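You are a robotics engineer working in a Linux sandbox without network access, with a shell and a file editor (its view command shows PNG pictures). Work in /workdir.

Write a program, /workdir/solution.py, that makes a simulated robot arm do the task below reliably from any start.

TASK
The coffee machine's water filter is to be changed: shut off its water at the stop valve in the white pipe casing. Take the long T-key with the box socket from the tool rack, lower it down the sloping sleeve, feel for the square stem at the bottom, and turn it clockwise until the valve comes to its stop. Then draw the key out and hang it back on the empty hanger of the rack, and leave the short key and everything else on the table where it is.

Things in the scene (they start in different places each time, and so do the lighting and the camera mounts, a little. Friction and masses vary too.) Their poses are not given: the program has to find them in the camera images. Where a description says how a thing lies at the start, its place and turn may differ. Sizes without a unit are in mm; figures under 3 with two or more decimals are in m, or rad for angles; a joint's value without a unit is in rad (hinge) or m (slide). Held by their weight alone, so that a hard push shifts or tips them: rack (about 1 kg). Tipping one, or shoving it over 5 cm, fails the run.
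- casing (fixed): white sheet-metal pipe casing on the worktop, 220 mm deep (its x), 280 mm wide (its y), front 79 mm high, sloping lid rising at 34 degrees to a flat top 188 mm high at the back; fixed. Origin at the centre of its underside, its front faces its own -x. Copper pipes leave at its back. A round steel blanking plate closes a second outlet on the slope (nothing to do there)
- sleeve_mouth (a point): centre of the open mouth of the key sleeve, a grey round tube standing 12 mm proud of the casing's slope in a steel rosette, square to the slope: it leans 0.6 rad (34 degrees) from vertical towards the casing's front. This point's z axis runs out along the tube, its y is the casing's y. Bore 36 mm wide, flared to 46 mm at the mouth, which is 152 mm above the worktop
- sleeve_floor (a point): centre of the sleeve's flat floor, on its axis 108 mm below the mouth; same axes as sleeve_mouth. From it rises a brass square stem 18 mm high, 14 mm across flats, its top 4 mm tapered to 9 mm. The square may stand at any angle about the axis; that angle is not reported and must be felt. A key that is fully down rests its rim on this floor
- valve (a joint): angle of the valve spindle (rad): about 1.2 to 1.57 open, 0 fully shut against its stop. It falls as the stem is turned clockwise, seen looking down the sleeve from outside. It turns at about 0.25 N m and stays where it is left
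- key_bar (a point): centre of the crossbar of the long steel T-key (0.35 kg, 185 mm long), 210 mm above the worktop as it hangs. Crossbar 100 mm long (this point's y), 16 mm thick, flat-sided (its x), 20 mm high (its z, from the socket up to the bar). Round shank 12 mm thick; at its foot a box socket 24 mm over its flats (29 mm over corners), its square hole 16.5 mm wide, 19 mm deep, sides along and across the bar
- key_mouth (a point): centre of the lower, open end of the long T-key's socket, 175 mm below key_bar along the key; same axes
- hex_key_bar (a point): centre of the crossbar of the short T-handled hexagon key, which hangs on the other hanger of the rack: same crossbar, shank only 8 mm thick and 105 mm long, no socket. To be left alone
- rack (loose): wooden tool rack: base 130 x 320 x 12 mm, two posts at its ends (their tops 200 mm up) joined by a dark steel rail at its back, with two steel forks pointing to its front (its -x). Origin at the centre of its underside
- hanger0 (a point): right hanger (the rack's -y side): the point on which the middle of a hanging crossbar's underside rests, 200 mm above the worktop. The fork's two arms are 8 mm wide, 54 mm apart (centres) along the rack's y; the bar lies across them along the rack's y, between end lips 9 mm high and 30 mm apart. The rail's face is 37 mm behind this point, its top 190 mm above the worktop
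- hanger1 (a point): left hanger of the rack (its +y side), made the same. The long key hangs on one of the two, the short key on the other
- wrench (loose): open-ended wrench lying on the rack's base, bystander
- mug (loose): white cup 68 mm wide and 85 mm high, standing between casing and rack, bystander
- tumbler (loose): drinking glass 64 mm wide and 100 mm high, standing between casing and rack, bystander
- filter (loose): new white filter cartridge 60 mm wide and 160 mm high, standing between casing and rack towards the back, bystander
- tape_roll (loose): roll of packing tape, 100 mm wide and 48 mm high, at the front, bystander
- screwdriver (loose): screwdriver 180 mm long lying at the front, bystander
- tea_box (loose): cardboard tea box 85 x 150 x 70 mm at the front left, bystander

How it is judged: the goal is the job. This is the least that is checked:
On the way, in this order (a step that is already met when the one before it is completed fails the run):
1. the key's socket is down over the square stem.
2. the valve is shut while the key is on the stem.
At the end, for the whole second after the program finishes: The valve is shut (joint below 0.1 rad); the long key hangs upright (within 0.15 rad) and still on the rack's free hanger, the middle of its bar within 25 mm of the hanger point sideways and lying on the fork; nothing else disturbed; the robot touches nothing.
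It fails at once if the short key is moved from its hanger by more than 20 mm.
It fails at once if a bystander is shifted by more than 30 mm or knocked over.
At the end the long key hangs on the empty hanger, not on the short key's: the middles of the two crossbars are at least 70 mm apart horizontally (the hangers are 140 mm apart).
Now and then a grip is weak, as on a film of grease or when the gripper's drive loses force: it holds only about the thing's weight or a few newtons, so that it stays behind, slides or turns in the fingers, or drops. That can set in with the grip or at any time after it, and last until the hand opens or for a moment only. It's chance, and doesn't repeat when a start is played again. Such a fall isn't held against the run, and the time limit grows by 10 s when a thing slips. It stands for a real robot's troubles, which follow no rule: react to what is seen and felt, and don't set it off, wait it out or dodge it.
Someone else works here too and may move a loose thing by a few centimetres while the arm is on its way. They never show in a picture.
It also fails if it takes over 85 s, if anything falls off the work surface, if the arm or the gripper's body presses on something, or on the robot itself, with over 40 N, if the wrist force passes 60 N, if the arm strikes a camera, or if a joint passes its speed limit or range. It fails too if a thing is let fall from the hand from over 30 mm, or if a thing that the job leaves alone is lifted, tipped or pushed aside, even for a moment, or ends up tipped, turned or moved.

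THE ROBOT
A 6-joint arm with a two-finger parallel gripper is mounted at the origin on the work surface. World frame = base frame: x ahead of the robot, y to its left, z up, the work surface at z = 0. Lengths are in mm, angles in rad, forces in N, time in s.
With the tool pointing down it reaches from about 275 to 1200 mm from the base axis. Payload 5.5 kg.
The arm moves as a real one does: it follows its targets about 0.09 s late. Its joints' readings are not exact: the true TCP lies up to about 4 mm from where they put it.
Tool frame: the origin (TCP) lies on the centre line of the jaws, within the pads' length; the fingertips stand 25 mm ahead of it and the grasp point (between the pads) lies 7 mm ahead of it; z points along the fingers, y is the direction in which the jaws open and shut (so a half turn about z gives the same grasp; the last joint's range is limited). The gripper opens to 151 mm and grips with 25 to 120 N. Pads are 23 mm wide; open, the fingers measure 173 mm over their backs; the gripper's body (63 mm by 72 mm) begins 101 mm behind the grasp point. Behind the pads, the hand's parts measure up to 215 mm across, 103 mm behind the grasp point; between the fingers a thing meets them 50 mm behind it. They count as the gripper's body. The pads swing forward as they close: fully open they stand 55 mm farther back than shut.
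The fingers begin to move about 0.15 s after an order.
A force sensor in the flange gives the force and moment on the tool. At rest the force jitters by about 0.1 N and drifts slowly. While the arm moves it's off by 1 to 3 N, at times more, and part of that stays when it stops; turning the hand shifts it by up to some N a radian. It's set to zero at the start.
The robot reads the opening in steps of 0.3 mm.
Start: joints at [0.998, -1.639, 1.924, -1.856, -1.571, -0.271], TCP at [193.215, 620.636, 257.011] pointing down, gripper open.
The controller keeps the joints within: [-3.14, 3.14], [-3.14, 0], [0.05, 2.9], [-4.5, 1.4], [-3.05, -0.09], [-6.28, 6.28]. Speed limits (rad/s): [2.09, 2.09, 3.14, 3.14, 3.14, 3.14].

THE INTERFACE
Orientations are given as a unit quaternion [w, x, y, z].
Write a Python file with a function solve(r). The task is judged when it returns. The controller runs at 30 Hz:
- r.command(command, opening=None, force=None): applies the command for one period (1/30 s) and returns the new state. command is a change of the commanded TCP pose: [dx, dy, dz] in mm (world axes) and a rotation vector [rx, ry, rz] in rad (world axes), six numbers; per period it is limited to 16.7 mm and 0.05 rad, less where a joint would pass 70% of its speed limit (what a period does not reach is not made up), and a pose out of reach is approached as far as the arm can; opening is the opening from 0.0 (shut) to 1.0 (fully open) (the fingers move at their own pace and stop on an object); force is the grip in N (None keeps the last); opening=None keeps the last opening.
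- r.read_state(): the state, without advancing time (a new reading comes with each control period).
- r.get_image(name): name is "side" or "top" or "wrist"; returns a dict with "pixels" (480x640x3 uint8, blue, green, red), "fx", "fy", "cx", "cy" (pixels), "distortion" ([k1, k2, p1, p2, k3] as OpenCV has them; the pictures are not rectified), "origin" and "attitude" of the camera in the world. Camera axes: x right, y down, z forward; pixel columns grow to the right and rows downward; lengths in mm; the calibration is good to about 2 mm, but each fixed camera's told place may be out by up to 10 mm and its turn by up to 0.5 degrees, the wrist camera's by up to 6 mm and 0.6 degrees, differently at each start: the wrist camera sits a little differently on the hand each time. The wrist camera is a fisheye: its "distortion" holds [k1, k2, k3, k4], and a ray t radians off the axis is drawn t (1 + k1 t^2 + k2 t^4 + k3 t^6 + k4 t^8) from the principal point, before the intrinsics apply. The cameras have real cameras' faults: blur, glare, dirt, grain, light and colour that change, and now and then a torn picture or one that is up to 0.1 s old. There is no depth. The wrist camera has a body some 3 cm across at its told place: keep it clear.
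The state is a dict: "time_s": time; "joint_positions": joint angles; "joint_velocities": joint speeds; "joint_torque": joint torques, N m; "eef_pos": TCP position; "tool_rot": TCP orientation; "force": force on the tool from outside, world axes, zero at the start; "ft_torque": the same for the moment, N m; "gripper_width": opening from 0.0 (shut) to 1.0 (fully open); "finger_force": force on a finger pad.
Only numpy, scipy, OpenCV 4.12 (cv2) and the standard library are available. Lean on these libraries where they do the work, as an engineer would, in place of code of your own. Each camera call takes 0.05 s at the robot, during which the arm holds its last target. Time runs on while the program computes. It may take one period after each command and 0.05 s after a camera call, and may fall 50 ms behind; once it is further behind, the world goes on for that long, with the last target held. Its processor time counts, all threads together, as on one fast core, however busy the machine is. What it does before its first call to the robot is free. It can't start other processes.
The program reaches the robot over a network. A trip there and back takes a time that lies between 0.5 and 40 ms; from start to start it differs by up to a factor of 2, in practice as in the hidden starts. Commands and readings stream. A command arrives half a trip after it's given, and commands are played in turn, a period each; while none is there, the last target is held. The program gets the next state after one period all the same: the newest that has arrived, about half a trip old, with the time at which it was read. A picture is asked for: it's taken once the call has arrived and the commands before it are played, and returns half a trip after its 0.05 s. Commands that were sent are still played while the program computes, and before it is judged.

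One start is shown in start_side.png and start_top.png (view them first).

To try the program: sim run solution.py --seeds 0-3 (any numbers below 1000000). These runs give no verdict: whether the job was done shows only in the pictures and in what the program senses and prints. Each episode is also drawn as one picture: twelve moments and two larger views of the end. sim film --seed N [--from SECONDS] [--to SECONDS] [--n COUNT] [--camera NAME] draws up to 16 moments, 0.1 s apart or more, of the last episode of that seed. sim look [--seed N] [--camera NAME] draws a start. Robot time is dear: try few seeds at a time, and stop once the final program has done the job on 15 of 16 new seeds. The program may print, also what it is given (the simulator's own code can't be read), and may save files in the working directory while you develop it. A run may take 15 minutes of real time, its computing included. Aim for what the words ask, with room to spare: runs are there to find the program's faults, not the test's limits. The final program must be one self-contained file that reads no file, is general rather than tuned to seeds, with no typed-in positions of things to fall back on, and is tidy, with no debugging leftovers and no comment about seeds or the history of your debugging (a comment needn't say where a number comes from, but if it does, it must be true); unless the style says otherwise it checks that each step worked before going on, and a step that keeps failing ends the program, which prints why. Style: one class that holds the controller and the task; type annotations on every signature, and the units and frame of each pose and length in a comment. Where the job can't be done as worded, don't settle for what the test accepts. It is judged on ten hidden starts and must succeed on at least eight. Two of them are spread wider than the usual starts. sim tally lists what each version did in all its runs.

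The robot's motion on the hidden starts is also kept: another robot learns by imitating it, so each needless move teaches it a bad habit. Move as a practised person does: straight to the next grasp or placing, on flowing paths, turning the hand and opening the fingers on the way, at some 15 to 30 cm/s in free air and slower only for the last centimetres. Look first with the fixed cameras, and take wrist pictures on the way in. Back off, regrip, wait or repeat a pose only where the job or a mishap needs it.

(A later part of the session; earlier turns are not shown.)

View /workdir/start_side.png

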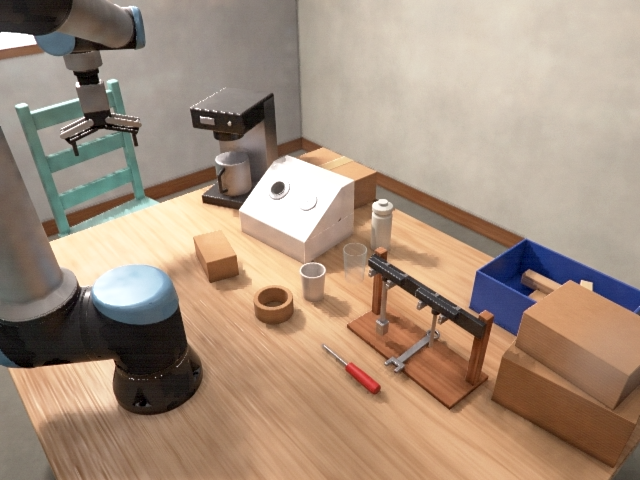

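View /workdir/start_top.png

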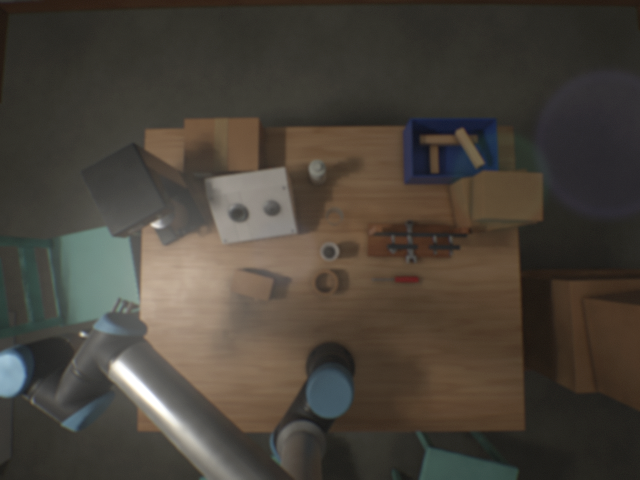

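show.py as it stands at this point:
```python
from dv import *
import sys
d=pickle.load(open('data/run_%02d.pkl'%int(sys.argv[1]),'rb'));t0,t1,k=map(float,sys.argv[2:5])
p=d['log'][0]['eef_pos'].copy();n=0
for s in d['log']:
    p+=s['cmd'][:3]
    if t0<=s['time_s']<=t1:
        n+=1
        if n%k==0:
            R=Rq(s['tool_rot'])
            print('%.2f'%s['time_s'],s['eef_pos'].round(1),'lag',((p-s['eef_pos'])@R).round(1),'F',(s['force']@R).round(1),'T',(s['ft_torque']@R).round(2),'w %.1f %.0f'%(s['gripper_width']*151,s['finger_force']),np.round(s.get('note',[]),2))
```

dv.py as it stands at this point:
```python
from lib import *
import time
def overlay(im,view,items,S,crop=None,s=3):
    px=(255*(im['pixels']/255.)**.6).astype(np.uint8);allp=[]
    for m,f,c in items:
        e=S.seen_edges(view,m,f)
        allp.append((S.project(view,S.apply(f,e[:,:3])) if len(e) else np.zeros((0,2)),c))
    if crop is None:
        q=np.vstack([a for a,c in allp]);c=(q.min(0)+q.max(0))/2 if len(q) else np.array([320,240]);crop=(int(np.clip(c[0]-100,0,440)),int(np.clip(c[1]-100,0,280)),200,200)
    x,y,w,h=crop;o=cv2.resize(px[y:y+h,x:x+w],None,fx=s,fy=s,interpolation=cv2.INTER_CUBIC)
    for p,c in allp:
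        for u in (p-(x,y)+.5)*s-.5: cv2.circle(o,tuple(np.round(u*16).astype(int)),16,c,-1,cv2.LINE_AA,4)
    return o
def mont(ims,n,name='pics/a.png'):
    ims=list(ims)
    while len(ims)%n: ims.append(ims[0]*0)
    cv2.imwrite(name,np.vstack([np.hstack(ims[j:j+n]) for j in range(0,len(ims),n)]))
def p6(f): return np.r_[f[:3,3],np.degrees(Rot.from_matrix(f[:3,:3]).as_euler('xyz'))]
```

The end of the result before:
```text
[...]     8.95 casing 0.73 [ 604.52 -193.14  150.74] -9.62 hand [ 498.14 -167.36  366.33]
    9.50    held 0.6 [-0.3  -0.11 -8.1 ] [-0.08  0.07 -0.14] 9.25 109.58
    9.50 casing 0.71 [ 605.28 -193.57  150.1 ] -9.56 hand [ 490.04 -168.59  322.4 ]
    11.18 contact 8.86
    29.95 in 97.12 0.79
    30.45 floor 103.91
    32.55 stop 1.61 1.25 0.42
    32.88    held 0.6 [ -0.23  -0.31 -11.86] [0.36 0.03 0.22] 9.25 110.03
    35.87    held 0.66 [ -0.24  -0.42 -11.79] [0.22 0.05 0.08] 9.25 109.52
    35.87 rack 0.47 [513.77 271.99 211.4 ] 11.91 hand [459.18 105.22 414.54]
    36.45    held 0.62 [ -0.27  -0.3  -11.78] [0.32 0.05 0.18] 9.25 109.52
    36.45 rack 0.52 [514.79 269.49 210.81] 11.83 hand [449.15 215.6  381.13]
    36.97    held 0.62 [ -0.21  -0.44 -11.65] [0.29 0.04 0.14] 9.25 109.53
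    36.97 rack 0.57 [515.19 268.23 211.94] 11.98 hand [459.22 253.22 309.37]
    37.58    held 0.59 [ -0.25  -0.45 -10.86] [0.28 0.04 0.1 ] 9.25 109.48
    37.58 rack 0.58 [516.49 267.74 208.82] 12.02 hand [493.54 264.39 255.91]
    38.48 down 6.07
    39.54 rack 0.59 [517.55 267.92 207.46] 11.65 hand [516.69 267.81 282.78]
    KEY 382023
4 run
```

```bash
cd /workdir; python3 show.py 0 12.5 18.3 3; echo; python3 show.py 1 7.2 9.6 2|cut -c1-130; echo;  python3 show.py 4 8.8 12 2;python3 show.py 4 12 31 25
```

```bash
cd /workdir; python3 show.py 3 15.4 19.4 3|cut -c25-; echo;python3 show.py 3 21.3 23 2|cut -c25-; echo; python3 show.py 1 14.2 19 4|cut -c25-; python3 - <<'E'
from dv import *
A=[]
for s in (1,4):
    d=pickle.load(open('data/run_%02d.pkl'%s,'rb'))
    A+=[cv2.resize((255*(p['im']['pixels'][190:350,250:350]/255.)**.6).astype(np.uint8),None,fx=3,fy=3,interpolation=cv2.INTER_CUBIC) for p in d['pics'] if p['name']=='wrist'][6:13]
mont(A,7)
E
```

View /workdir/pics/a.png

```text
12.59 [462.4 -91.4 222.8] lag [-0.   0.4  0.5] F [-0.2 -2.6  2.7] T [ 2.45 -0.37  0.03] w 11.8 102 [92.48  0.    0.74 -0.94  0.28 -0.01  0.53 -0.92]
12.69 [462.8 -91.5 222.2] lag [-0.   0.4  0.5] F [-0.5 -2.6  2.7] T [ 2.47 -0.37  0.02] w 11.8 102 [93.18  0.    0.75 -0.95  0.27 -0.01  0.54 -0.92]
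12.79 [463.2 -91.7 221.9] lag [0.  0.2 0.7] F [ 0.4 -3.  -3.6] T [ 2.75 -0.17  0.01] w 11.8 103 [93.88  0.    0.75 -0.95  3.94 -0.01  0.24 -0.72]
12.89 [463.7 -91.9 221.8] lag [ 0.2 -0.1  0.5] F [ 0.3 -3.6 -9.7] T [3.09 0.   0.01] w 11.8 104 [94.12  0.02  0.75 -0.95  9.68 -0.01 -0.52 -0.26]
12.99 [463.9 -91.9 221.8] lag [ 0.2 -0.3  0.2] F [-0.2 -3.1 -9.7] T [ 2.95 -0.03  0.03] w 11.8 104 [93.97  0.08  0.75 -0.95 13.27  0.01 -1.01 -0.03]
13.09 [463.8 -92.  221.8] lag [ 0.2 -0.3  0.1] F [ 0.4 -2.3 -7.3] T [ 2.67 -0.22  0.03] w 11.8 103 [93.77  0.15  0.75 -0.95 11.59 -0.   -0.25  0.05]
13.19 [463.7 -91.9 221.9] lag [ 0.1 -0.3  0.1] F [ 0.1 -0.8 -5.3] T [ 2.32 -0.47  0.02] w 11.8 103 [93.64  0.22  0.75 -0.95  9.45 -0.01  0.41 -0.22]
13.29 [463.6 -91.8 221.9] lag [ 0.1 -0.2  0.1] F [-0.6 -0.  -3.3] T [ 2.09 -0.66  0.02] w 11.8 103 [93.59  0.29  0.75 -0.95  7.2   0.01  0.98 -0.44]
13.39 [463.6 -91.8 221.9] lag [ 0.1 -0.1  0.1] F [-0.   1.  -3.1] T [ 2.01 -0.8   0.03] w 11.8 103 [93.6   0.36  0.78 -0.96  6.47 -0.    1.26 -0.56]
13.49 [463.6 -91.8 221.9] lag [ 0.1 -0.1  0.1] F [-0.   0.7 -3.1] T [ 2.04 -0.95  0.03] w 11.8 103 [93.62  0.43  0.81 -0.98  6.44 -0.02  1.14 -0.53]
13.59 [463.4 -91.7 221.3] lag [ 0.1  0.4 -0.2] F [-0.6  2.   3.2] T [ 2.19 -1.48  0.05] w 11.8 102 [93.68  0.5   0.81 -0.98  0.42 -0.02 -0.09 -0.94]
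13.69 [463.5 -91.7 221.1] lag [0.2 0.5 0.2] F [0.2 2.5 2.3] T [ 2.13 -1.61  0.07] w 11.8 102 [94.18  0.53  0.82 -0.99  0.12 -0.03  0.24 -1.11]
13.79 [463.7 -91.7 220.8] lag [0.2 0.5 0.2] F [-0.4  2.6  2. ] T [ 2.16 -1.79  0.06] w 11.8 102 [94.68  0.53  0.82 -1.    0.47 -0.04  0.01 -1.04]
13.89 [464.  -91.8 220.4] lag [0.3 0.5 0.2] F [-0.1  2.3  1.6] T [ 2.15 -1.96  0.05] w 11.8 102 [95.18  0.54  0.81 -1.02  1.23 -0.03 -0.28 -1.3 ]
13.99 [464.2 -91.9 220. ] lag [0.2 0.4 0.2] F [-0.6  2.6  0.5] T [ 2.02 -2.12  0.07] w 11.8 102 [95.6   0.54  0.8  -1.07  2.26 -0.04 -0.3  -1.69]
14.09 [464.5 -92.  219.7] lag [0.2 0.4 0.1] F [-0.9  2.7  0.5] T [ 1.92 -2.22  0.04] w 11.8 102 [95.85  0.57  0.79 -1.17  2.3  -0.04 -0.23 -2.02]
14.19 [464.6 -92.2 219.5] lag [0.2 0.3 0.1] F [-1.   3.7  0.6] T [ 1.75 -2.29  0.05] w 11.8 102 [96.09  0.61  0.78 -1.28  2.37 -0.03 -0.14 -2.23]
14.29 [464.7 -92.4 219.3] lag [0.2 0.3 0.1] F [-0.6  3.8  0.4] T [ 1.63 -2.45  0.04] w 11.8 102 [96.33  0.65  0.78 -1.42  2.52 -0.03 -0.05 -2.44]
14.39 [464.8 -92.6 219.2] lag [0.2 0.3 0.1] F [-0.9  4.8  0.2] T [ 1.46 -2.58  0.05] w 11.8 102 [96.56  0.69  0.77 -1.58  2.57 -0.03 -0.04 -2.66]
14.49 [464.9 -92.8 219. ] lag [0.2 0.2 0.1] F [-0.4  5.1 -0.2] T [ 1.28 -2.72  0.06] w 11.8 102 [96.75  0.73  0.77 -1.76  2.85 -0.03 -0.07 -2.89]
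14.59 [465.  -93.  218.9] lag [0.2 0.2 0.1] F [-0.6  5.3 -0.4] T [ 1.15 -2.85  0.05] w 11.8 102 [96.9   0.79  0.77 -1.97  3.51 -0.03 -0.09 -3.12]
14.69 [465.  -93.2 218.8] lag [0.2 0.2 0.1] F [-0.2  5.6 -1.7] T [ 1.09 -2.95  0.06] w 11.8 102 [97.02  0.85  0.76 -2.19  3.92 -0.04 -0.21 -3.16]
14.79 [465.1 -93.5 218.8] lag [0.1 0.1 0.9] F [ 0.2  5.9 -5.7] T [ 1.25 -3.1   0.07] w 11.8 103 [97.94  0.85  0.72 -2.39  6.09 -0.05 -0.74 -2.88]
14.89 [465.6 -93.9 218.5] lag [-0.1 -0.3  1.7] F [ -0.1   5.3 -11.8] T [ 1.65 -3.2   0.06] w 11.8 104 [99.28  0.85  0.65 -2.56 12.73 -0.05 -1.43 -2.37]
14.99 [466.2 -94.1 217.1] lag [ 0.  -0.1  1. ] F [-0.   5.4 -2.7] T [ 1.35 -3.09 -0.03] w 11.8 103 [100.08   0.86   0.55  -2.68   9.64  -0.01  -1.21  -2.1 ]
15.09 [466.4 -94.2 216.1] lag [ 0.2  0.1 -0.8] F [0.5 6.4 0.7] T [ 0.96 -2.93 -0.16] w 11.8 103 [99.28  0.9   0.49 -2.84  5.7   0.09 -0.72 -2.67]
15.19 [465.8 -94.  216. ] lag [ 0.5  0.7 -0.8] F [2.2 7.7 9.9] T [ 0.53 -2.66 -0.16] w 11.8 102 [99.01  0.99  0.48 -3.02 -3.38  0.18  0.17 -2.88]
15.29 [465.6 -94.1 216.1] lag [ 0.6  0.7 -0.6] F [2.5 7.4 7.7] T [ 0.63 -2.66 -0.19] w 11.8 102 [99.01  1.08  0.52 -3.2  -6.03  0.2   0.47 -2.55]
15.39 [465.6 -94.3 216.2] lag [ 0.6  0.6 -0.5] F [3.  8.  5.2] T [ 0.72 -2.78 -0.14] w 11.8 103 [99.01  1.17  0.53 -3.32 -3.37  0.19  0.05 -1.95]
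15.49 [465.6 -94.4 216.3] lag [ 0.6  0.5 -0.5] F [3.5 7.9 3. ] T [ 0.72 -2.9  -0.12] w 11.8 103 [99.01  1.26  0.52 -3.38 -1.24  0.13 -0.38 -1.41]
15.59 [465.6 -94.4 216.3] lag [ 0.6  0.4 -0.4] F [4.7 8.3 3.2] T [ 0.66 -2.98 -0.02] w 11.8 103 [99.01  1.35  0.51 -3.4  -0.51  0.1  -0.68 -0.99]
15.69 [465.6 -94.4 216.3] lag [ 0.7  0.3 -0.4] F [5.6 7.9 2.9] T [ 0.58 -3.04  0.06] w 11.8 103 [99.01  1.44  0.5  -3.41 -0.56  0.01 -0.8  -0.6 ]
15.79 [465.6 -94.4 216.3] lag [ 0.7  0.3 -0.5] F [6.  7.7 2.6] T [ 0.45 -3.13  0.18] w 11.8 103 [99.01  1.53  0.5  -3.41  0.34 -0.09 -0.97 -0.17]
15.89 [465.6 -94.4 216.3] lag [ 0.8  0.2 -0.5] F [6.9 7.8 2.3] T [ 0.31 -3.13  0.28] w 11.8 103 [99.01  1.62  0.5  -3.41  0.99 -0.2  -1.07  0.13]
15.99 [465.6 -94.3 216.3] lag [ 0.8  0.2 -0.5] F [7.4 8.2 1.6] T [ 0.18 -3.18  0.21] w 11.8 103 [99.01  1.71  0.49 -3.4   0.48 -0.19 -1.07  0.49]
16.09 [465.6 -94.3 216.2] lag [ 0.8  0.2 -0.5] F [8.5 7.5 2.3] T [ 0.   -3.18  0.2 ] w 11.8 103 [99.01  1.8   0.46 -3.39  0.64 -0.23 -1.08  0.73]
16.19 [465.6 -94.2 216.2] lag [ 0.8  0.1 -0.5] F [9.9 8.  3.4] T [-0.18 -3.14  0.19] w 11.8 103 [99.01  1.89  0.43 -3.36  0.3  -0.2  -1.06  0.99]
16.29 [465.6 -94.2 216.2] lag [ 0.9  0.  -0.5] F [10.5  8.5  3.1] T [-0.53 -3.03  0.18] w 11.8 103 [99.01  1.96  0.41 -3.33  0.09 -0.17 -0.86  1.15]
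16.39 [465.6 -94.2 216.2] lag [ 0.8 -0.  -0.5] F [11.3  8.9  2.9] T [-0.88 -2.82  0.2 ] w 11.8 103 [99.01  2.02  0.4  -3.32  0.09 -0.16 -0.68  0.62]
16.49 [465.6 -94.2 216.2] lag [ 0.8 -0.1 -0.5] F [12.1  8.1  3.4] T [-1.16 -2.62  0.21] w 11.8 103 [99.01  2.07  0.4  -3.32 -0.04 -0.19 -0.43  0.3 ]
16.59 [465.6 -94.2 216.2] lag [ 0.8 -0.1 -0.5] F [12.6  8.6  3.1] T [-1.39 -2.46  0.2 ] w 11.8 103 [99.01  2.12  0.4  -3.32 -0.1  -0.2  -0.3  -0.04]
16.69 [465.6 -94.2 216.3] lag [ 0.7 -0.2 -0.5] F [12.5  8.1  2.7] T [-1.33 -2.44  0.19] w 11.8 103 [99.01  2.16  0.4  -3.32  0.04 -0.17 -0.28 -0.25]
16.79 [465.6 -94.2 216.2] lag [ 0.8 -0.2 -0.5] F [13.1  7.7  3.6] T [-1.29 -2.54  0.17] w 11.8 103 [99.01  2.21  0.4  -3.32 -0.17 -0.15 -0.26  0.48]
16.89 [465.6 -94.1 216.2] lag [ 0.8 -0.2 -0.5] F [14.4  6.8  3.3] T [-1.2 -2.6  0.2] w 11.8 103 [99.01  2.25  0.4  -3.32  0.02 -0.17 -0.27  1.03]
16.99 [465.6 -94.1 216.2] lag [ 0.8 -0.2 -0.5] F [14.1  6.6  3.1] T [-1.14 -2.7   0.18] w 11.8 103 [99.01  2.3   0.39 -3.28 -0.34 -0.17 -0.28  1.48]
17.09 [465.6 -94.  216.2] lag [ 0.8 -0.2 -0.5] F [14.   5.5  2.4] T [-1.09 -2.77  0.16] w 11.8 103 [99.01  2.34  0.38 -3.19  0.49 -0.15 -0.25  2.06]
17.19 [465.7 -93.9 216.2] lag [ 0.8 -0.3 -0.5] F [13.8  5.5  3.3] T [-1.07 -2.8   0.18] w 11.8 103 [99.01  2.39  0.37 -3.06  0.5  -0.15 -0.2   2.48]
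17.29 [465.7 -93.8 216.2] lag [ 0.7 -0.3 -0.5] F [14.4  5.7  3.3] T [-1.23 -2.73  0.11] w 11.8 103 [99.01  2.43  0.36 -2.9  -0.25 -0.13 -0.09  2.59]
17.39 [465.7 -93.6 216.2] lag [ 0.7 -0.4 -0.5] F [15.2  5.4  3.5] T [-1.42 -2.6   0.06] w 11.8 103 [99.01  2.48  0.35 -2.75 -0.26 -0.07 -0.16  2.41]
17.49 [465.7 -93.5 216.1] lag [ 0.7 -0.4 -0.5] F [15.3  5.8  3.9] T [-1.58 -2.48  0.05] w 11.8 103 [99.01  2.44  0.34 -2.62 -0.46 -0.02 -0.15  2.26]
17.59 [465.7 -93.4 216.2] lag [ 0.7 -0.4 -0.5] F [14.2  6.   3.3] T [-1.56 -2.47  0.17] w 11.8 103 [99.01  2.37  0.33 -2.5  -0.83 -0.12 -0.1   2.11]
17.69 [465.7 -93.3 216.2] lag [ 0.7 -0.3 -0.5] F [14.   6.2  2.6] T [-1.49 -2.48  0.18] w 11.8 103 [99.01  2.29  0.33 -2.41 -0.   -0.16 -0.21  1.77]
17.88 [465.7 -93.2 216.2] lag [ 0.8 -0.2 -1.9] F [13.9  7.3  3.6] T [-1.61 -2.34  0.18] w 11.8 103 [97.65  2.24  0.32 -2.36  0.21 -0.18 -0.27  1.37]
17.98 [464.8 -93.  217.2] lag [ 0.9 -0.3 -4.9] F [14.5  7.4  3.7] T [-1.65 -2.16  0.2 ] w 11.8 103 [93.27  2.24  0.32 -2.36 -1.48 -0.18 -0.15  0.28]
18.07 [462.7 -92.7 220.8] lag [ 0.7 -0.3 -5.5] F [15.5  7.3  3.5] T [-1.84 -1.47  0.23] w 11.8 103 [88.44  2.24  0.32 -2.36 -0.77 -0.18  0.24 -0.68]
18.18 [460.  -92.3 224.9] lag [ 0.6 -0.2 -7.5] F [15.4  8.1  4.6] T [-1.87 -1.54  0.2 ] w 11.8 103 [81.51  2.24  0.34 -2.4  -0.63 -0.2   0.82 -1.22]
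18.27 [456.1 -91.6 230.6] lag [  0.7  -0.3 -11.9] F [15.8  7.8  4.9] T [-1.85 -1.54  0.21] w 11.8 103 [70.26  2.24  0.37 -2.44 -1.29 -0.18  0.75 -1.21]

7.23 [ 583.3 -202.6  213.1] lag [ 0.  -0.5 -1. ] F [-1.2  0.8 -2.9] T [-0.44  0.02  0.01] w 11.8 102 []
7.30 [ 582.8 -202.3  213.4] lag [ 0.  -0.  -3.6] F [-1.4 -0.8  4.9] T [ 0.09 -0.02 -0.01] w 11.8 101 []
7.37 [ 582.5 -202.   214.9] lag [-0.   0.4 -6.3] F [-1.4 -0.8  4.3] T [ 0.08  0.01 -0.  ] w 11.8 101 []
7.43 [ 582.4 -202.   218.3] lag [-0.   0.5 -7.9] F [-0.9 -1.   4.7] T [ 0.05  0.01 -0.01] w 11.8 102 []
7.58 [ 582.8 -202.3  225.8] lag [ 0.  -0.2 -5.6] F [-1.  -0.3  3.9] T [-0.13  0.   -0.01] w 11.8 101 []
7.64 [ 582.3 -202.   228.3] lag [ 0.1 -1.2 -8.7] F [-1.1 -0.3  5.3] T [0.04 0.03 0.01] w 11.8 101 []
7.71 [ 581.6 -201.6  233.2] lag [  0.3  -4.3 -10.4] F [-0.8  0.5  4.4] T [-0.16  0.02 -0.01] w 11.8 101 []
7.78 [ 579.6 -200.3  239.3] lag [  0.5  -8.4 -11.9] F [-1.1  1.   4. ] T [-0.28  0.   -0.01] w 11.8 101 []
7.84 [ 575.4 -197.6  246.2] lag [  0.7 -11.9 -13.2] F [-0.5 -0.1  4.4] T [-0.23 -0.   -0.01] w 11.8 101 []
7.91 [ 569.2 -193.6  254.1] lag [  0.8 -13.7 -13.9] F [-1.5 -0.1  4.1] T [-0.1  0.  -0. ] w 11.8 101 []
7.97 [ 562.  -188.9  262.5] lag [  1.1 -13.8 -14.6] F [-0.5 -0.1  3.6] T [ 0.03 -0.01 -0.01] w 11.8 101 []
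8.04 [ 554.6 -183.9  271.4] lag [  2.3 -12.5 -16.5] F [-1.7 -1.5  4.7] T [ 0.13 -0.08 -0.03] w 11.8 102 []
8.11 [ 548.  -178.5  281.1] lag [  4.4 -10.3 -19.7] F [-1.6 -1.3  4.8] T [ 0.22 -0.16 -0.01] w 11.8 102 []
8.18 [ 543.2 -172.8  292.7] lag [  6.6  -7.9 -23.1] F [-2.  -1.3  4.9] T [ 0.23 -0.17 -0.  ] w 11.8 102 []
8.24 [ 540.5 -166.7  306.5] lag [  8.2  -6.3 -25.3] F [-1.7 -2.1  5.4] T [ 0.18 -0.13 -0.01] w 11.8 102 []
8.31 [ 539.4 -160.2  322. ] lag [  8.8  -5.8 -26.1] F [-1.2 -1.8  4.3] T [ 0.12 -0.05 -0.01] w 11.8 102 []
8.38 [ 538.9 -153.6  338.2] lag [  8.9  -5.8 -26.2] F [-1.1 -0.8  3. ] T [ 0.05 -0.01 -0.01] w 11.8 102 []
8.44 [ 538.5 -146.8  354.5] lag [  8.9  -5.9 -26.1] F [-1.1 -1.   4.5] T [ 0.05 -0.01  0.  ] w 11.8 102 []
8.51 [ 538.1 -140.1  370.7] lag [  9.3  -6.7 -24.8] F [-1.2 -0.4  4.2] T [ 0.02 -0.01 -0.01] w 11.8 102 []
8.57 [ 537.5 -133.   386.4] lag [ 10.5  -9.6 -20.4] F [-1.1  0.7  3.8] T [-0.15 -0.06 -0.01] w 11.8 102 []
8.64 [ 536.  -124.7  399.8] lag [ 12.6 -14.3 -13.2] F [-2.   1.   2.1] T [-0.32 -0.11  0.  ] w 11.8 102 []
8.71 [ 532.7 -114.1  409.1] lag [ 15.  -19.1  -5.7] F [-1.8  1.9  1.5] T [-0.34 -0.13  0.  ] w 11.8 102 []
8.78 [ 527.3 -100.5  413.3] lag [ 17.  -22.   -0.9] F [-1.5  1.3  1.9] T [-0.17 -0.14  0.  ] w 11.8 101 []
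8.84 [520.2 -84.9 414. ] lag [ 18.3 -22.6   0.8] F [-1.6  1.   2.2] T [ 0.11 -0.08  0.01] w 11.8 101 []
8.91 [512.4 -68.4 413. ] lag [ 19.1 -22.    0.8] F [-1.7 -1.4  4.3] T [ 0.34 -0.07 -0.  ] w 11.8 101 []
8.97 [504.5 -51.7 411.7] lag [ 19.9 -21.2   0.5] F [-0.9 -1.2  3.4] T [ 0.43 -0.09 -0.01] w 11.8 101 []
9.04 [496.6 -35.1 410.4] lag [ 20.6 -20.4   0.2] F [-0.5 -0.3  3.9] T [ 0.56 -0.12  0.01] w 11.8 101 []
9.11 [488.8 -18.4 409.1] lag [ 21.4 -19.6  -0.1] F [-1.  -1.2  2.8] T [ 0.64 -0.13 -0.01] w 11.8 101 []
9.18 [481.   -1.8 407.9] lag [ 22.1 -18.8  -0.3] F [ 0.4 -0.5  3.1] T [ 0.72 -0.14  0.01] w 11.8 101 []
9.24 [473.2  14.8 406.6] lag [ 22.8 -18.   -0.5] F [ 0.6 -0.3  2.5] T [ 0.85 -0.16 -0.02] w 11.8 101 []
9.31 [465.4  31.4 405.4] lag [ 23.4 -17.1  -0.7] F [ 0.1 -1.   3.8] T [ 1.07 -0.33  0.01] w 10.4 110 []
9.38 [457.6  48.  404. ] lag [ 24.  -16.2  -0.9] F [-0.6 -1.4  2.7] T [ 1.04 -0.12  0.01] w 10.4 110 []
9.44 [449.8  64.6 402.8] lag [ 24.6 -15.3  -1. ] F [ 0.8 -0.8  1.6] T [ 1.13 -0.14  0.  ] w 10.4 110 []
9.58 [437.5  90.1 401. ] lag [16.8 -8.9 -0.7] F [-1.   1.   1.4] T [ 0.89 -0.67  0.01] w 10.4 110 []

8.85 [ 502.1 -164.   382.5] lag [-4.4 -7.2 10.9] F [-0.8 -1.3  4.2] T [ 1.72 -0.36  0.02] w 11.2 102 []
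8.92 [ 500.7 -167.1  375. ] lag [ -1.1 -10.3  11.2] F [-0.6 -1.9  4.5] T [ 1.98 -0.23  0.03] w 11.2 102 []
9.07 [ 495.  -166.3  356.4] lag [-0.3 -3.8  3.6] F [ 0.8 -7.3  7.4] T [3.36 0.16 0.03] w 11.2 102 []
9.13 [ 494.1 -166.3  353.9] lag [-0.2 -8.5  8. ] F [0.3 1.2 1.8] T [1.83 0.   0.04] w 11.2 102 []
9.20 [ 492.6 -166.1  348.5] lag [-0.3 -9.8  9.3] F [ 0.6 -2.2  2.8] T [2.34 0.03 0.04] w 11.2 102 []
9.27 [ 490.2 -165.4  340.3] lag [-1.  -6.7  7.7] F [-0.2 -4.2  3.7] T [3.02 0.07 0.04] w 11.2 91 []
9.33 [ 488.7 -165.2  333. ] lag [-1.6 -2.9  5.8] F [ 1.  -4.8  4.9] T [3.04 0.14 0.05] w 9.3 110 []
9.40 [ 488.3 -165.9  328.1] lag [-2.  -0.5  4.7] F [ 1.  -5.4  4.6] T [3.09 0.1  0.04] w 9.3 110 []
9.47 [ 489.  -167.1  324.9] lag [-2.1  0.3  4.4] F [ 0.4 -3.9  5. ] T [2.98 0.06 0.03] w 9.3 110 []
9.62 [ 491.2 -170.1  319.9] lag [-0.9  0.6  1.5] F [-1.  -3.7  5.7] T [ 2.9  -0.09  0.04] w 9.3 110 []
9.68 [ 491.6 -170.6  319.2] lag [-1.6  0.4  3.5] F [ 0.9 -3.1  3.6] T [2.8  0.15 0.03] w 9.3 110 []
9.75 [ 492.5 -171.6  317.6] lag [-1.7  0.2  4.3] F [ 0.2 -3.3  4.2] T [2.83 0.08 0.05] w 9.3 110 []
9.82 [ 493.6 -172.8  315.2] lag [-1.3  0.3  4.2] F [-0.5 -3.2  5.1] T [2.85 0.02 0.02] w 9.3 110 []
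9.88 [ 494.8 -173.8  312.9] lag [-0.8  0.5  4. ] F [-0.8 -3.8  3.9] T [ 2.86 -0.04  0.03] w 9.3 110 []
9.95 [ 496.1 -174.5  310.7] lag [-0.5  0.6  3.8] F [-0.7 -3.8  4.8] T [2.87 0.02 0.04] w 9.3 110 []
10.02 [ 497.5 -175.1  308.7] lag [-0.2  0.7  3.3] F [-0.4 -4.1  4.9] T [ 2.87 -0.    0.06] w 9.3 110 []
10.08 [ 498.8 -175.4  306.8] lag [-0.2  0.7  2.7] F [ 0.3 -4.2  4.8] T [2.84 0.07 0.04] w 9.3 110 [-8.67  0.    0.    0.    0.01 -0.01 -0.01  0.01]
10.15 [ 499.9 -175.6  305.2] lag [-0.2  0.7  2.2] F [-0.4 -3.9  4.4] T [2.84 0.03 0.05] w 9.3 110 [-7.27  0.    0.    0.   -0.17  0.01  0.02  0.11]
10.22 [ 500.8 -175.8  304. ] lag [-0.2  0.6  1.8] F [ 0.4 -3.5  4.5] T [2.83 0.04 0.01] w 9.3 110 [-6.06  0.    0.    0.    0.35  0.    0.03  0.05]
10.28 [ 501.5 -175.9  302.9] lag [-0.2  0.6  1.5] F [-0.4 -3.8  4.4] T [2.87 0.03 0.05] w 9.3 110 [-5.01  0.    0.    0.    0.11  0.03  0.05  0.06]
10.35 [ 502.2 -176.   301.9] lag [-0.2  0.6  1.2] F [-0.1 -3.9  4.7] T [2.86 0.03 0.05] w 9.3 110 [-4.1   0.    0.    0.    0.18 -0.    0.01  0.03]
10.42 [ 502.7 -176.1  301.1] lag [-0.2  0.6  1. ] F [-0.2 -4.1  4.4] T [2.83 0.02 0.04] w 9.3 110 [-3.29  0.    0.    0.    0.05  0.    0.01  0.05]
10.48 [ 503.2 -176.2  300.3] lag [-0.2  0.6  1. ] F [-0.4 -3.7  4.2] T [2.85 0.02 0.04] w 9.3 110 [-2.49  0.    0.    0.    0.38  0.01  0.02  0.03]
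10.55 [ 503.7 -176.3  299.7] lag [-0.1  0.6  1. ] F [-0.1 -3.8  4.2] T [2.83 0.03 0.05] w 9.3 110 [-1.69  0.    0.    0.    0.51 -0.    0.03  0.05]
10.62 [ 504.1 -176.4  299. ] lag [-0.1  0.6  1. ] F [ 0.1 -3.9  4.3] T [2.84 0.04 0.04] w 9.3 110 [-0.89  0.    0.    0.    0.28 -0.01  0.06  0.06]
10.68 [ 504.6 -176.5  298.4] lag [-0.1  0.6  1. ] F [-0.2 -3.7  4.1] T [ 2.76 -0.03  0.04] w 9.3 110 [-0.09  0.    0.    0.    0.28  0.    0.07  0.03]
10.75 [ 505.  -176.6  297.8] lag [-0.1  0.5  1. ] F [-0.4 -3.9  4.4] T [ 2.68 -0.1   0.05] w 9.3 110 [ 0.71  0.    0.    0.    0.43  0.01  0.27 -0.14]
10.82 [ 505.5 -176.7  297.2] lag [-0.1  0.5  1. ] F [-0.6 -3.4  3.9] T [ 2.56 -0.19  0.05] w 9.3 110 [ 1.51  0.    0.    0.    0.43 -0.01  0.49 -0.32]
10.88 [ 506.  -176.8  296.6] lag [-0.1  0.4  1.1] F [-0.5 -3.3  3.3] T [ 2.42 -0.28  0.03] w 9.3 110 [ 2.31  0.    0.    0.    0.92 -0.01  0.77 -0.51]
10.95 [ 506.4 -176.9  296. ] lag [-0.   0.4  1.1] F [-0.4 -2.6  3.3] T [ 2.29 -0.36  0.04] w 9.3 110 [ 3.11  0.    0.01 -0.01  1.36  0.01  1.08 -0.72]
11.02 [ 506.9 -177.   295.4] lag [-0.   0.4  1.3] F [-0.6 -2.6  4.3] T [ 2.26 -0.39  0.04] w 9.3 110 [ 4.04  0.    0.04 -0.03  0.99  0.01  1.36 -0.88]
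11.08 [ 507.4 -177.1  294.7] lag [-0.1  0.4  1.8] F [-0.6 -2.5  4. ] T [ 2.26 -0.39  0.03] w 9.3 110 [ 5.43  0.    0.08 -0.05  0.59  0.01  1.38 -0.93]
11.15 [ 508.  -177.3  294. ] lag [0.  0.3 2.9] F [-0.9 -2.9 -1.6] T [ 2.42 -0.41  0.05] w 9.3 111 [ 7.49  0.    0.11 -0.07  2.16  0.01  1.17 -0.94]
11.22 [ 509.  -177.5  292.9] lag [0.1 0.1 2.8] F [-0.9 -2.9  3.5] T [ 2.32 -0.36  0.04] w 9.3 110 [ 8.88  0.01  0.13 -0.09  8.16  0.    0.95 -0.94]
11.28 [ 510.  -177.6  291. ] lag [-0.   0.3  0.7] F [-1.3 -2.4  4.8] T [ 2.02 -0.62  0.03] w 9.3 110 [ 8.89  0.04  0.16 -0.11  0.78  0.01  1.52 -0.99]
11.35 [ 510.4 -177.7  290.3] lag [-0.1  0.5  0.2] F [-1.6 -2.8  4.3] T [ 2.1  -0.78  0.03] w 9.3 110 [ 9.22  0.06  0.23 -0.17 -0.08  0.01  1.97 -1.5 ]
11.42 [ 510.6 -177.8  290.1] lag [-0.1  0.5  0.3] F [-1.2 -3.1  4.2] T [ 2.17 -0.79  0.04] w 9.3 110 [ 9.55  0.07  0.3  -0.23  0.71  0.    1.63 -1.71]
11.48 [ 510.8 -177.9  289.9] lag [-0.1  0.4  0.3] F [-0.8 -2.8  4.7] T [ 2.19 -0.75  0.03] w 9.3 110 [ 9.89  0.07  0.36 -0.29  0.38 -0.    1.51 -1.58]
11.55 [ 511.1 -178.   289.7] lag [-0.1  0.4  0.4] F [-1.  -2.8  4.5] T [ 2.17 -0.67  0.04] w 9.3 110 [10.22  0.07  0.41 -0.34  0.11  0.01  1.48 -1.39]
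11.62 [ 511.3 -178.   289.5] lag [-0.1  0.4  0.4] F [-0.9 -3.   4.5] T [ 2.17 -0.63  0.03] w 9.3 110 [10.55  0.07  0.46 -0.38  0.28  0.01  1.47 -1.22]
11.68 [ 511.5 -178.1  289.2] lag [-0.   0.4  0.4] F [-0.8 -2.7  4.6] T [ 2.19 -0.62  0.04] w 9.3 110 [10.89  0.07  0.5  -0.42  0.1   0.01  1.5  -1.09]
11.75 [ 511.7 -178.2  288.9] lag [-0.   0.4  0.3] F [-0.8 -2.6  4.6] T [ 2.18 -0.58  0.03] w 9.3 110 [11.22  0.07  0.55 -0.45  0.03  0.01  1.48 -1.07]
11.82 [ 511.9 -178.3  288.7] lag [-0.   0.4  0.3] F [-0.8 -2.5  4.7] T [ 2.21 -0.55  0.03] w 9.3 110 [11.55  0.07  0.59 -0.48  0.08  0.    1.46 -0.98]
11.88 [ 512.1 -178.3  288.4] lag [-0.   0.4  0.3] F [-0.7 -2.8  4.3] T [ 2.21 -0.55  0.03] w 9.3 110 [11.89  0.07  0.63 -0.51  0.18  0.01  1.43 -0.93]
11.95 [ 512.4 -178.4  288.2] lag [-0.   0.4  0.3] F [-0.7 -2.7  4.4] T [ 2.22 -0.52  0.04] w 9.3 110 [12.22  0.07  0.67 -0.53  0.34  0.02  1.41 -0.93]
12.82 [ 515.  -179.   284.7] lag [-0.   0.4  0.3] F [-0.5 -2.8  4.3] T [ 2.35 -0.48  0.03] w 9.3 110 [16.55  0.07  1.   -0.74  0.58 -0.01  1.11 -0.73]
13.65 [ 517.4 -179.5  281.4] lag [-0.   0.5  0.3] F [-0.2 -3.1  4.2] T [ 2.41 -0.41  0.06] w 9.3 110 [20.72  0.07  1.16 -0.84  0.53  0.01  0.97 -0.61]
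14.48 [ 519.8 -180.   278. ] lag [-0.1  0.5  0.3] F [-0.2 -3.   4.6] T [ 2.44 -0.4   0.03] w 9.3 110 [24.89  0.07  1.23 -0.89  0.15  0.01  0.9  -0.55]
15.32 [ 522.2 -180.4  274.6] lag [-0.1  0.5  0.3] F [-0.8 -3.   4.9] T [ 2.46 -0.4   0.05] w 9.3 110 [29.05  0.07  1.27 -0.91 -0.06  0.01  0.87 -0.57]
16.15 [ 524.5 -180.8  271.1] lag [-0.1  0.5  0.3] F [-0.9 -3.4  3.8] T [ 2.48 -0.42  0.03] w 9.3 110 [33.22  0.07  1.29 -0.93  0.51  0.01  0.84 -0.55]
16.98 [ 526.8 -181.2  267.7] lag [-0.1  0.5  0.3] F [-1.  -3.4  4. ] T [ 2.48 -0.41  0.06] w 9.3 110 [37.39  0.07  1.3  -0.93  0.45 -0.01  0.8  -0.59]
17.82 [ 529.1 -181.6  264.3] lag [-0.1  0.5  0.3] F [-0.3 -2.9  4.5] T [ 2.46 -0.39  0.03] w 9.3 110 [41.55  0.07  1.3  -0.93  0.11  0.01  0.85 -0.52]
18.65 [ 531.5 -182.   260.8] lag [-0.1  0.5  0.3] F [-1.1 -3.2  4.4] T [ 2.48 -0.4   0.04] w 9.3 110 [45.72  0.07  1.31 -0.94  0.07 -0.01  0.85 -0.52]
19.48 [ 533.8 -182.4  257.4] lag [-0.1  0.5  0.3] F [-0.6 -3.1  4.3] T [ 2.47 -0.39  0.04] w 9.3 110 [49.89  0.07  1.32 -0.94  0.41  0.01  0.81 -0.56]
20.32 [ 536.1 -182.8  253.9] lag [-0.1  0.5  0.3] F [-0.6 -3.1  4.4] T [ 2.47 -0.4   0.04] w 9.3 110 [54.05  0.07  1.32 -0.94  0.51 -0.    0.82 -0.53]
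21.15 [ 538.4 -183.1  250.5] lag [-0.1  0.5  0.3] F [-0.7 -3.7  3.4] T [ 2.49 -0.39  0.06] w 9.3 110 [58.22  0.07  1.32 -0.94  0.93  0.    0.81 -0.53]
21.98 [ 540.7 -183.5  247.1] lag [-0.1  0.5  0.3] F [-0.3 -3.1  3.7] T [ 2.48 -0.4   0.05] w 9.3 110 [62.35  0.07  1.32 -0.94  1.03  0.01  0.83 -0.55]
22.82 [ 543.  -183.9  243.7] lag [-0.1  0.5  0.3] F [-0.3 -3.3  4.4] T [ 2.48 -0.39  0.04] w 9.3 110 [66.51  0.08  1.32 -0.94  0.44 -0.    0.81 -0.5 ]
23.65 [ 545.3 -184.3  240.2] lag [-0.1  0.5  0.3] F [-0.8 -3.6  4.4] T [ 2.49 -0.4   0.04] w 9.3 110 [70.68  0.08  1.32 -0.94  0.28  0.01  0.82 -0.52]
24.48 [ 547.7 -184.7  236.8] lag [-0.1  0.5  0.3] F [-0.6 -3.6  4.6] T [ 2.49 -0.4   0.06] w 9.3 110 [74.85  0.08  1.32 -0.94  0.5   0.01  0.78 -0.5 ]
25.32 [ 550.  -185.1  233.3] lag [-0.1  0.5  0.3] F [-0.7 -3.9  4.6] T [ 2.51 -0.41  0.05] w 9.3 110 [79.01  0.08  1.32 -0.94  0.25  0.01  0.79 -0.5 ]
26.15 [ 552.3 -185.5  229.9] lag [-0.1  0.5  0.3] F [ 0.  -2.8  4.3] T [ 2.48 -0.39  0.04] w 9.3 110 [83.18  0.08  1.32 -0.94  0.54  0.01  0.78 -0.49]
26.98 [ 553.5 -185.7  228.7] lag [ 0.   0.2 -0.1] F [ 0.3 -5.4 -2.6] T [ 2.86 -0.49  0.02] w 9.3 111 [84.52  0.41  1.31 -0.93  7.56  0.01 -0.25  1.13]
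27.82 [ 554.3 -185.8  227. ] lag [0.2 0.4 0.3] F [-1.7 -4.8  3.6] T [ 1.66 -1.86  0.06] w 9.3 110 [86.74  0.74  1.32 -0.89  0.91 -0.01  0.79 -0.49]
28.65 [ 556.7 -186.5  224.1] lag [0.3 0.4 0.4] F [-1.9 -4.5  4. ] T [ 1.34 -1.97  0.05] w 9.3 110 [90.62  0.79  1.72 -1.21  0.57 -0.02  1.29 -1.11]
29.48 [ 559.2 -187.2  220.7] lag [0.3 0.4 0.4] F [-1.7 -5.5  4.6] T [ 1.48 -1.96  0.06] w 9.3 110 [94.79  0.79  1.96 -1.42  0.09 -0.02  0.97 -0.78]
30.32 [ 562.7 -187.8  215.8] lag [0.3 0.4 1.6] F [-1.4 -5.8  4.8] T [ 1.53 -1.94  0.06] w 9.3 110 [102.17   0.79   2.07  -1.51   0.    -0.03   0.91  -0.71]
```

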